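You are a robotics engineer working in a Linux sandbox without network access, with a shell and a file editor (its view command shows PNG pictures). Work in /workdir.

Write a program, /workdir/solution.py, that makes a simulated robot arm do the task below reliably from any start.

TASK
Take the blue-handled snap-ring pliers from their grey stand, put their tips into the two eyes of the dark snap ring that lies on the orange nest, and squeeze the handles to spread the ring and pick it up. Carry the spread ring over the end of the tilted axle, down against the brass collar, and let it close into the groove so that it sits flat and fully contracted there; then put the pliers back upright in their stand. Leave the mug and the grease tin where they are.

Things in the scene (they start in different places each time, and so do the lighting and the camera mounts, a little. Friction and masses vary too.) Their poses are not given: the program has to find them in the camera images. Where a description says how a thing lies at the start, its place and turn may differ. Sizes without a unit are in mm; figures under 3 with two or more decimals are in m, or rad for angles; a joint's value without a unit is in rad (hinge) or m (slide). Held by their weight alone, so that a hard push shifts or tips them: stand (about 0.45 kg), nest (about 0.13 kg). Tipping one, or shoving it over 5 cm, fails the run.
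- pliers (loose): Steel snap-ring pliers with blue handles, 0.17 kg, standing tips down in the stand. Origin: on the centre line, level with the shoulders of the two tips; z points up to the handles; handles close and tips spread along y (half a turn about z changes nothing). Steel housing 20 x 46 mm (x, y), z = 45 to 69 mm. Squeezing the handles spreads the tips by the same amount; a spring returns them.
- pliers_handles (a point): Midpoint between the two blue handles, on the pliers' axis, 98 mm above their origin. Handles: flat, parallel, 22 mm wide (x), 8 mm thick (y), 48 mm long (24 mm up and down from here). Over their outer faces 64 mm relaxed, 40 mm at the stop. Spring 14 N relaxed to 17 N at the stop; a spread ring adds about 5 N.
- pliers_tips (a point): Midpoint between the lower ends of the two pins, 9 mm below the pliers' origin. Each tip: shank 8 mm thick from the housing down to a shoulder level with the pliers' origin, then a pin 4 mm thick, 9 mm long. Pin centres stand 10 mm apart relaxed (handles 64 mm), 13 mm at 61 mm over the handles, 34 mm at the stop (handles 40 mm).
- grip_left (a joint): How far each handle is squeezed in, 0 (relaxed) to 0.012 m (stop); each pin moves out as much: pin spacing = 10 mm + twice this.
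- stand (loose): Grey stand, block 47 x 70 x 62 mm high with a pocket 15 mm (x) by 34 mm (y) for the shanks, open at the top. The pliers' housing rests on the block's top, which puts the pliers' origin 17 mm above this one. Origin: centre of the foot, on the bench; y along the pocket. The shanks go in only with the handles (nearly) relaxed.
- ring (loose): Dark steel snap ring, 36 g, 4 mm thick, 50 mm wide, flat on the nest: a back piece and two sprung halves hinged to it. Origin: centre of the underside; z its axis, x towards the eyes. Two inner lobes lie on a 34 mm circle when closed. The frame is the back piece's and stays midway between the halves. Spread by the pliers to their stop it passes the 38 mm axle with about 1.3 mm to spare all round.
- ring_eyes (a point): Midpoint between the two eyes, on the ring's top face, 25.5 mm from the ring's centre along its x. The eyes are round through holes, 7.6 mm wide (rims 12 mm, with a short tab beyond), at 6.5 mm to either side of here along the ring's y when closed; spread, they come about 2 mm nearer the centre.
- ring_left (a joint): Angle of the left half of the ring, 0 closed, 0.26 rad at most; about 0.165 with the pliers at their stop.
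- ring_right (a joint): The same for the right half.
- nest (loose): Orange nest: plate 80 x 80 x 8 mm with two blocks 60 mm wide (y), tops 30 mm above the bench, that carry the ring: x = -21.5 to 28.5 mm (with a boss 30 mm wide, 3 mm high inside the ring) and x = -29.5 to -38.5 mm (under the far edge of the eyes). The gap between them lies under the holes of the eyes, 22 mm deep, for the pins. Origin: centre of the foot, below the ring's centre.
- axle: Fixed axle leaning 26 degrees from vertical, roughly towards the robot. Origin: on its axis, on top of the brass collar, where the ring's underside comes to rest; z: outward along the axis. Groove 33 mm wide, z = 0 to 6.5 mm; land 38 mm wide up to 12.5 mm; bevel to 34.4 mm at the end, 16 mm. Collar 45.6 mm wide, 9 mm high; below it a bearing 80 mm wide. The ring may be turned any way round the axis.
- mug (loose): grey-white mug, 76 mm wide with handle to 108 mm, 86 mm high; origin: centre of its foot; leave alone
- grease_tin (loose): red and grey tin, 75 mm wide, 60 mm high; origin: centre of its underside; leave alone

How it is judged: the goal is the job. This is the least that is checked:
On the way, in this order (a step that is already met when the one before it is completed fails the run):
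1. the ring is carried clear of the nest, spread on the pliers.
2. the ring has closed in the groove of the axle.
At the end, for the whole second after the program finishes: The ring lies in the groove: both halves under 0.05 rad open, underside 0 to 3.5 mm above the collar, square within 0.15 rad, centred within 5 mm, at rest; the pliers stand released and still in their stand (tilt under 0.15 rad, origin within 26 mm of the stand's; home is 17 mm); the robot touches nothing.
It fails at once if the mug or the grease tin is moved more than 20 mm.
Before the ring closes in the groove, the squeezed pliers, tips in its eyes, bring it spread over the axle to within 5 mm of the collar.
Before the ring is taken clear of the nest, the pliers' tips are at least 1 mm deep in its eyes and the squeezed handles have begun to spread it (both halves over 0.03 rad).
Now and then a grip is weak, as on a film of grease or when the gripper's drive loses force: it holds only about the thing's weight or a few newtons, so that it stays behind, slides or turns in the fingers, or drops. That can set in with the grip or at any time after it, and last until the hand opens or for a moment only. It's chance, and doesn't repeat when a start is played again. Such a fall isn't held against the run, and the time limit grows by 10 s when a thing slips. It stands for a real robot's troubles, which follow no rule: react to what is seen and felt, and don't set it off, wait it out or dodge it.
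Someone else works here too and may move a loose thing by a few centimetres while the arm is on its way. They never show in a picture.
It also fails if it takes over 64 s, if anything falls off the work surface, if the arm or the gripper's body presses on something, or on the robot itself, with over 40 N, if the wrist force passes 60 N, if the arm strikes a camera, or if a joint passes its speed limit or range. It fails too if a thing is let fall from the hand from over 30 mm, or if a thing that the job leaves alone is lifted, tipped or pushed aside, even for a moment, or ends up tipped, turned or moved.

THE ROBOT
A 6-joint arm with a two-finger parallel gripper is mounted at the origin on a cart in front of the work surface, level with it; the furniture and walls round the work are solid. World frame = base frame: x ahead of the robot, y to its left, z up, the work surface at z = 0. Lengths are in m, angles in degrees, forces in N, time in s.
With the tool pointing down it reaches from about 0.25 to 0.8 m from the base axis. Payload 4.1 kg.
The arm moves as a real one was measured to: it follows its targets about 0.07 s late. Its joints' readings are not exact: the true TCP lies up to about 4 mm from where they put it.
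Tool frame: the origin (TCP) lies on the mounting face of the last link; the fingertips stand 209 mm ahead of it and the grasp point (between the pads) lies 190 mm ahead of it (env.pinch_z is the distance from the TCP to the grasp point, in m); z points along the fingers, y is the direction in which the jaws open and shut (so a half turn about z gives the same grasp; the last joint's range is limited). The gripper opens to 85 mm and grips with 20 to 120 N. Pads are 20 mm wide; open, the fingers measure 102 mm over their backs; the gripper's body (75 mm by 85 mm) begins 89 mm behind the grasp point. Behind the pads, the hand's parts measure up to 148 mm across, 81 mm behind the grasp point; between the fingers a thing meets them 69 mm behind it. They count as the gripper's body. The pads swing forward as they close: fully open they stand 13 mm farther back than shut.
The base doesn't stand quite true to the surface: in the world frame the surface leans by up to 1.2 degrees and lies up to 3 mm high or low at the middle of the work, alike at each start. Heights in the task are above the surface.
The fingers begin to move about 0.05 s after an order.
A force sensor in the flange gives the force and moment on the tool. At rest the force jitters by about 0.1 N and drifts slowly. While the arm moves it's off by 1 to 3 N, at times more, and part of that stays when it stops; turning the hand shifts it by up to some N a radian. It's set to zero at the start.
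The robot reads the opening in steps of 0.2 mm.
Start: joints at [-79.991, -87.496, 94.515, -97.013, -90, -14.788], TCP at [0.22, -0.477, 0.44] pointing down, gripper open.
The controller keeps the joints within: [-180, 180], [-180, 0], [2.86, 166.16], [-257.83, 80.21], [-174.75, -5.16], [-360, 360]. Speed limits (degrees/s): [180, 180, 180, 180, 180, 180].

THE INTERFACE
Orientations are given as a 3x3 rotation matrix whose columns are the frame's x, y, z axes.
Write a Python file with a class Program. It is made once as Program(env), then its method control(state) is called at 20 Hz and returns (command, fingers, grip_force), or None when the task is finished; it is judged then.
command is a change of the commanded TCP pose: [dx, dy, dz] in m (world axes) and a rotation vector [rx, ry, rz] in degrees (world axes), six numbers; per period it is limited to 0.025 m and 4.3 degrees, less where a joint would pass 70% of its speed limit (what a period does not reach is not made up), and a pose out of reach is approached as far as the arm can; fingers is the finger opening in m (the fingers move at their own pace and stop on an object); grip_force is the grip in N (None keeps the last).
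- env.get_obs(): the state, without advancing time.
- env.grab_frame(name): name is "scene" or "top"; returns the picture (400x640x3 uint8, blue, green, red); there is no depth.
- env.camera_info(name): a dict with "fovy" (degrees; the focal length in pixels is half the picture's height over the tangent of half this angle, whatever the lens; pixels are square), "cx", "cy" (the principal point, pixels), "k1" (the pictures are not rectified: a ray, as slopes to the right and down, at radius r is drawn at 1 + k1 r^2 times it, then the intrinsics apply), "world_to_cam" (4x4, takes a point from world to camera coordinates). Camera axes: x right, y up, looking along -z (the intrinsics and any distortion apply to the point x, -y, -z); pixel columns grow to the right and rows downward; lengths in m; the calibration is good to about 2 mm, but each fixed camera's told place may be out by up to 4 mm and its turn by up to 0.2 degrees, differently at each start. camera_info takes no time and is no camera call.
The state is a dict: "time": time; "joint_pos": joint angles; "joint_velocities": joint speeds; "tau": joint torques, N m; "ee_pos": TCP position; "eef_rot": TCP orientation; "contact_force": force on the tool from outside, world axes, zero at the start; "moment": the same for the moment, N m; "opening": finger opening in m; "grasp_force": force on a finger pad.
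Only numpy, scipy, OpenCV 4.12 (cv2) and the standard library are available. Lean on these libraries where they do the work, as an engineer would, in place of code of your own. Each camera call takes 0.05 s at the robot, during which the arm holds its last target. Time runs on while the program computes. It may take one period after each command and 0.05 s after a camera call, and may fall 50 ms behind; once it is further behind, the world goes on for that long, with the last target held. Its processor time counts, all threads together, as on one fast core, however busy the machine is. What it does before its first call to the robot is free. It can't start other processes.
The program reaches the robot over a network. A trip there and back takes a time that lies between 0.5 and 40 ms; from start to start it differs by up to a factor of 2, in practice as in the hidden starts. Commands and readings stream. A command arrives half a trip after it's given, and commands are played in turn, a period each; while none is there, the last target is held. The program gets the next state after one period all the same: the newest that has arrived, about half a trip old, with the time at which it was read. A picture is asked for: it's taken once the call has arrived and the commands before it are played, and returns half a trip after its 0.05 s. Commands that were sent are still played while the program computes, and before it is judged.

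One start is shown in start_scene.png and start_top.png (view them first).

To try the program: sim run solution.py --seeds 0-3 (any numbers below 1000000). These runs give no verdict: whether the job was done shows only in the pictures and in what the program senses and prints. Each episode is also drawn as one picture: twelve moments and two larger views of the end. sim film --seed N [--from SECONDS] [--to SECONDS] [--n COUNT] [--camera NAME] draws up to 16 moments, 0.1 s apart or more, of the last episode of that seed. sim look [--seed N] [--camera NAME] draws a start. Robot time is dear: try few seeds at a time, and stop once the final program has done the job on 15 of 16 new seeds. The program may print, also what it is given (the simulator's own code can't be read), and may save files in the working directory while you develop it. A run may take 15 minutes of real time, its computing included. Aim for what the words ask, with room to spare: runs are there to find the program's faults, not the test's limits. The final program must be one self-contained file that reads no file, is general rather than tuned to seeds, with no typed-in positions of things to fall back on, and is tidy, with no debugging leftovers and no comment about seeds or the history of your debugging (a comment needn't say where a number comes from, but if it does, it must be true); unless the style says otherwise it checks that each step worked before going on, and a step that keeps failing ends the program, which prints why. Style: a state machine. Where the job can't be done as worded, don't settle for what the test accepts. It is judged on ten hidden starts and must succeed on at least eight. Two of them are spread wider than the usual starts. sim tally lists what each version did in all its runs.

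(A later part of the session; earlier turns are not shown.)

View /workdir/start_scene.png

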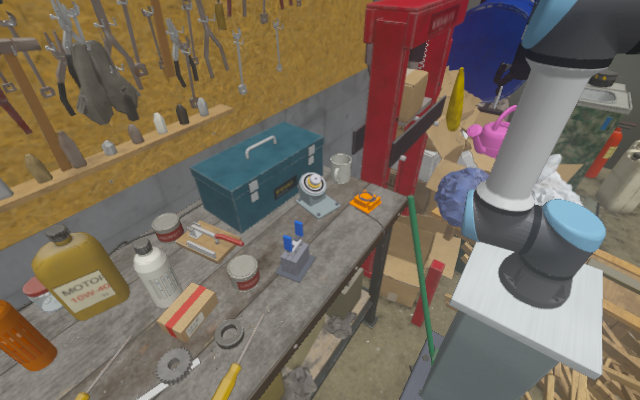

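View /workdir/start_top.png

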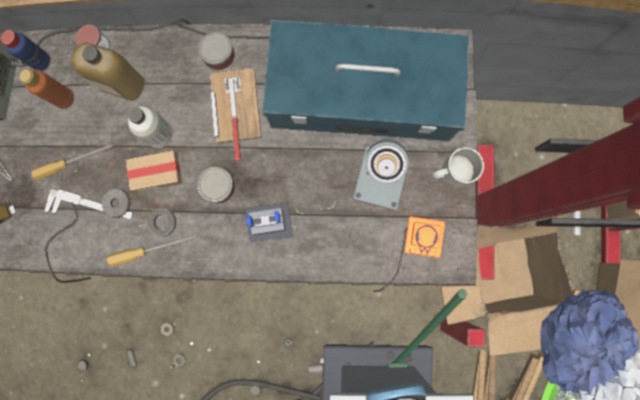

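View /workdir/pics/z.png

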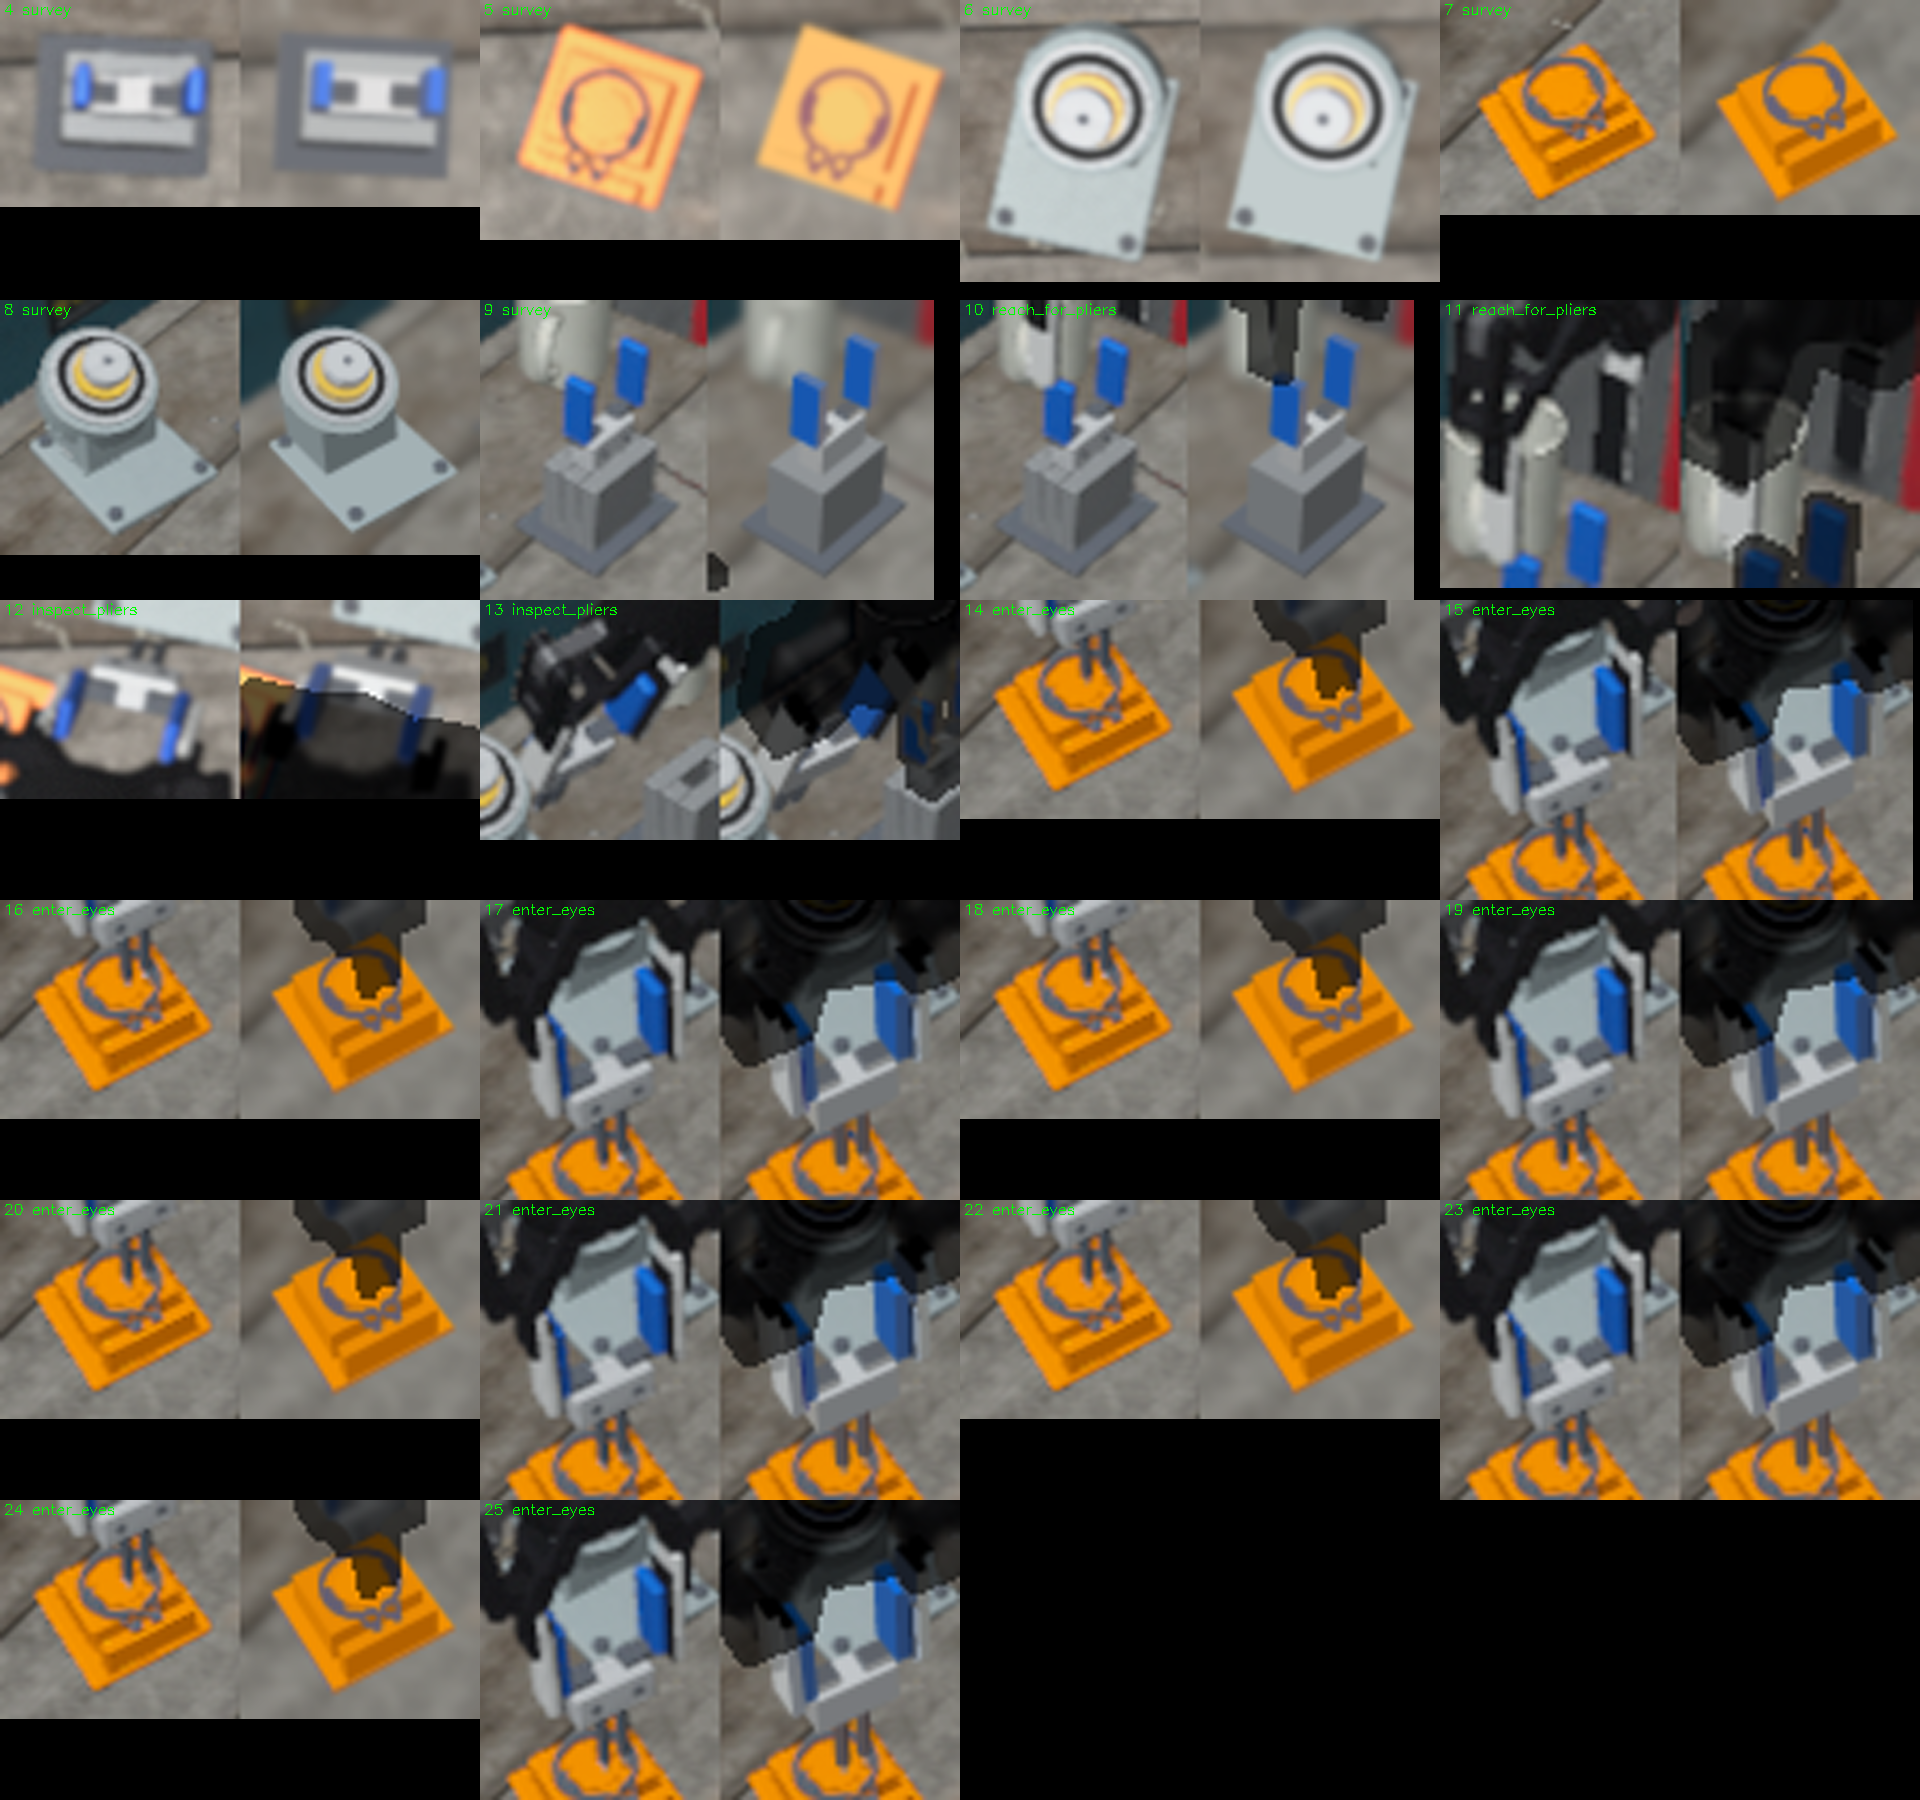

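```bash
cd /workdir; cat > off.py <<'E'
import pickle,sys,numpy as np,cv2
import solution as S
from solution import *
np.set_printoptions(precision=2,suppress=True,linewidth=200)
class Env:
    pinch_z=.1897
    def __init__(s,d): s.d=d
    def get_obs(s): return s.d['st']
    def camera_info(s,n): return s.d[n][0]
    def grab_frame(s,n): return s.d[n][1][0]
def run(i,pre=None):
    e=Env(pickle.load(open(f'data/s{i}.pkl','rb')));w=World(e,Arm(e));R=[]
    if pre:pre(w)
    l=w.learn;w.learn=lambda s,gate=np.inf:(R.append(s),l(s,gate))[1]
    w.survey();return w,R
six=lambda T:np.r_[T[:3,3]*1e3,rotvec_of(T)/DEG]
if __name__=='__main__':
  for i in range(8):
    w,R=run(i);b=w.belief
    print(i,'bench',six(b['bench'])[2:5],'parked',six(b['parked'])[[0,1,5]],'ring',six(b['ring'])[[0,1,5]],'mz',six(b['mount'])[2:3],np.array([r.misfit for r in R]))
    for r in R[3:]:print('     ',r.residual())
  for bl in(.3,.45,.6,.75,.9,1.05):
    def pre(w):
        for c in w.cameras.values():c.blur=bl
    print(bl,np.array([r.misfit for r in run(2,pre)[1]]))
  # channel offsets
  for n in('top','scene'):
    im=w.pictures[n]
    for (u,v) in((150,300),(250,220),(400,220),(300,330)):
        p=im[v-32:v+32,u-32:u+32].astype(float);g=[np.hypot(*np.gradient(p[...,k])) for k in range(3)]
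        print(n,u,v,[np.round(cv2.phaseCorrelate(g[1],g[k])[0],2) for k in(0,2)])
E
OMP_NUM_THREADS=1 python3 off.py; python3 show.py 2 f 4.9 5.7;python3 show.py 2 f 9.7 10.4
```

View /workdir/pics/film_10_2.png

```text
0 bench [ 0.73 -1.66  0.56] parked [-0.01  0.87  0.51] ring [ -2.86 -15.95  -4.46] mz [3.79] [16.6   4.5   5.53 33.34  9.19  9.78]
      [0.57 1.97 0.31 1.74 1.33 2.26]
      [-0.18 -0.34  0.08]
      [ 0.33  0.64 -0.41 -0.16 -0.48 -0.56]
1 bench [ 1.01 -0.6   0.39] parked [-0.01  0.1  -0.05] ring [-0.07  0.08  0.73] mz [2.11] [ 4.47  6.88  7.04 12.86  5.87 10.63]
      [-0.12  0.5   0.13 -0.03 -0.38 -0.28]
      [ 0.06 -0.18  0.18]
      [ 0.2   0.61 -0.19 -0.1  -0.58 -0.58]
2 bench [ 0.36 -0.6   0.25] parked [ 0.07  0.11 -0.31] ring [-0.39  0.64 -0.41] mz [1.41] [ 6.8   8.31  5.29 10.11  7.5   8.97]
      [ 0.08  0.33 -0.1  -0.12 -0.36  0.17]
      [ 0.03 -0.12  0.08]
      [ 0.97  0.78 -0.52 -0.48 -0.37 -0.17]
3 bench [ 0.91 -0.84  0.2 ] parked [-0.6   0.66 -0.86] ring [-0.07  0.03 -1.56] mz [1.83] [ 9.    4.12  8.67 12.05  6.24  9.03]
      [-0.15  0.36 -0.02  0.02 -0.28  0.09]
      [ 0.04 -0.16  0.16]
      [ 0.55  0.43 -0.27 -0.38 -0.44  0.5 ]
4 bench [ 0.72 -0.92  0.25] parked [-0.11  0.42  0.08] ring [-0.09  0.15  0.61] mz [1.76] [ 9.09  3.99  7.44 12.85  5.93 10.91]
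      [-0.09  0.43 -0.12 -0.01 -0.26 -0.36]
      [ 0.06 -0.16  0.11]
      [ 0.44  0.04 -0.38 -0.25 -0.02 -0.23]
5 bench [ 0.39 -1.05  0.2 ] parked [-0.4   0.04 -0.05] ring [-0.02  0.01  0.26] mz [2.29] [ 6.69  3.79  9.19 11.12  6.36 15.16]
      [ 0.1   0.09 -0.19 -0.24  0.12  0.06]
      [ 0.1  -0.21  0.08]
      [ 0.11  0.28 -0.01 -0.03 -0.36 -0.35]
6 bench [ 0.53 -0.75  0.08] parked [-0.09  0.67 -0.13] ring [0.04 0.03 0.59] mz [1.94] [ 8.6   3.73  6.88  8.16  5.98 12.09]
      [-0.17  0.07  0.04 -0.02  0.03  0.29]
      [ 0.14 -0.19  0.29]
      [ 0.02  0.43  0.19  0.04 -0.3  -0.98]
7 bench [ 0.55 -0.6   0.37] parked [-0.27  0.14 -0.13] ring [-0.21 -0.08 -0.77] mz [2.68] [ 3.92  6.73  9.79 19.01  5.15  7.83]
      [ 0.02  0.34 -0.12 -0.07 -0.22  0.2 ]
      [ 0.06 -0.2   0.18]
      [-0.28  0.34  0.16  0.17 -0.15  0.05]
0.3 [10.06 18.09  9.71 36.63  8.57  9.45]
0.45 [ 8.98 17.36  8.08 31.42  7.61  9.02]
0.6 [ 7.56 13.42  6.07 34.12  7.03  8.65]
0.75 [ 6.91  8.04  5.29 10.73  7.75  8.55]
0.9 [ 6.85  8.42  5.42 12.23  9.07  8.77]
1.05 [ 7.22  9.07  6.2  13.98 11.87  9.  ]
top 150 300 [array([ 0.02, -0.16]), array([-0.03,  0.02])]
top 250 220 [array([-0.1 ,  0.34]), array([0.44, 0.38])]
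top 400 220 [array([ 0.05, -0.11]), array([-0.08,  0.05])]
top 300 330 [array([0.01, 0.08]), array([ 0.02, -0.07])]
scene 150 300 [array([-0.19,  0.07]), array([-0.03, -0.29])]
scene 250 220 [array([-0.01, -0.26]), array([-0.06, -0.23])]
scene 400 220 [array([0.1 , 0.22]), array([-0.35,  0.14])]
scene 300 330 [array([ 0.  , -0.01]), array([0.13, 0.33])]
take_plie 4.92 [517.62  84.86 293.82] [ 0.2  0.2 -0.8] [-0.15 -0.01 -0.01] 67.9 71.3 0.3
take_plie 4.97 [517.62  84.87 294.33] [-0.1  0.2 -0.7] [-0.16 -0.02 -0.  ] 66.1 69.7 0.3
take_plie 5.02 [517.62  84.87 294.84] [-0.2  0.9 -1.2] [-0.15 -0.02 -0.  ] 64.4 67.9 0.3
take_plie 5.07 [517.63  84.88 295.32] [-0.4  0.2 -1.1] [-0.15 -0.   -0.  ] 62.7 66.2 0.3
take_plie 5.12 [517.63  84.88 295.77] [-0.1 -0.  -1. ] [-0.15 -0.01 -0.01] 61.0 64.4 0.3
take_plie 5.17 [517.64  84.89 296.28] [ 0.1  0.8 -2.1] [ 0.04 -0.05 -0.  ] 61.0 63.0 13.4
take_plie 5.22 [517.64  84.91 296.66] [-0.5  0.7 -1.6] [-0.07 -0.03 -0.01] 61.0 61.4 14.2
take_plie 5.27 [517.62  84.93 296.7 ] [ 0.1  0.8 -1.7] [-0.01 -0.05 -0.01] 61.0 61.2 14.2
take_plie 5.32 [517.62  84.93 296.7 ] [ 0.4  1.1 -1.5] [-0.   -0.09  0.  ] 61.0 61.2 14.2
take_plie 5.37 [517.62  84.93 296.69] [-0.   1.  -1.5] [-0.01 -0.1   0.  ] 61.0 61.2 14.2
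take_plie 5.42 [517.59  84.93 296.8 ] [-0.7  1.3 -2.3] [ 0.02 -0.01 -0.  ] 61.0 61.2 14.2
take_plie 5.47 [517.56  84.93 297.83] [-0.2  0.8 -3.2] [ 0.02 -0.   -0.  ] 61.0 61.2 14.2
take_plie 5.52 [517.54  84.93 300.88] [-1.4  0.9 -2.8] [ 0.02 -0.   -0.01] 61.0 61.2 14.2
take_plie 5.57 [517.58  84.92 306.31] [-0.9  1.9 -3.1] [ 0.02 -0.01  0.  ] 61.0 61.2 14.2
take_plie 5.62 [517.63  84.91 313.95] [-0.3  1.  -2.5] [ 0.02 -0.01 -0.  ] 61.0 61.2 14.2
take_plie 5.67 [517.69  84.91 323.47] [ 0.4  0.4 -4.1] [ 0.02 -0.01 -0.  ] 61.0 61.2 14.2
enter_eye 9.73 [468.97 356.37 321.21] [-0.2  0.2 -1.2] [ 0.03  0.02 -0.01] 61.0 61.2 14.2
enter_eye 9.78 [468.97 356.36 320.84] [-0.2  0.5 -1.2] [ 0.03  0.02 -0.  ] 61.0 61.2 14.2
enter_eye 9.83 [468.96 356.36 320.44] [ 0.1  0.6 -1.2] [ 0.03  0.02 -0.01] 61.0 61.2 14.2
enter_eye 9.88 [468.96 356.36 320.03] [ 0.1  0.9 -1.5] [0.04 0.03 0.  ] 61.0 61.2 14.2
enter_eye 9.93 [468.96 356.35 319.64] [-0.   0.3 -1.5] [ 0.03  0.02 -0.01] 61.0 61.2 14.2
enter_eye 9.98 [468.96 356.35 319.24] [-0.2  0.6 -1.1] [0.04 0.03 0.  ] 61.0 61.2 14.2
enter_eye 10.03 [468.96 356.34 318.84] [-0.2  1.  -0.6] [ 0.03  0.02 -0.01] 61.0 61.2 14.2
enter_eye 10.08 [468.95 356.34 318.45] [ 0.1  0.7 -0.8] [ 0.04  0.03 -0.  ] 61.0 61.2 14.2
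enter_eye 10.13 [468.97 356.34 318.18] [-0.6 -0.   3.1] [-0.18  0.29 -0.02] 61.0 61.2 14.4
enter_eye 10.18 [468.97 356.33 318.07] [-1.2 -0.3  4.1] [-0.25  0.4  -0.02] 61.0 61.2 14.4
enter_eye 10.23 [468.95 356.33 318.19] [-0.9 -0.   1.8] [-0.16  0.28 -0.01] 61.0 61.2 14.3
enter_eye 10.28 [468.95 356.33 318.25] [-0.4  0.4  1.6] [-0.15  0.26 -0.01] 61.0 61.2 14.3
enter_eye 10.33 [468.95 356.33 318.26] [-0.6  0.4  1.5] [-0.14  0.24 -0.02] 61.0 61.2 14.3
enter_eye 10.38 [468.95 356.33 318.26] [-0.6  0.8  1.7] [-0.15  0.24 -0.02] 61.0 61.2 14.3
```

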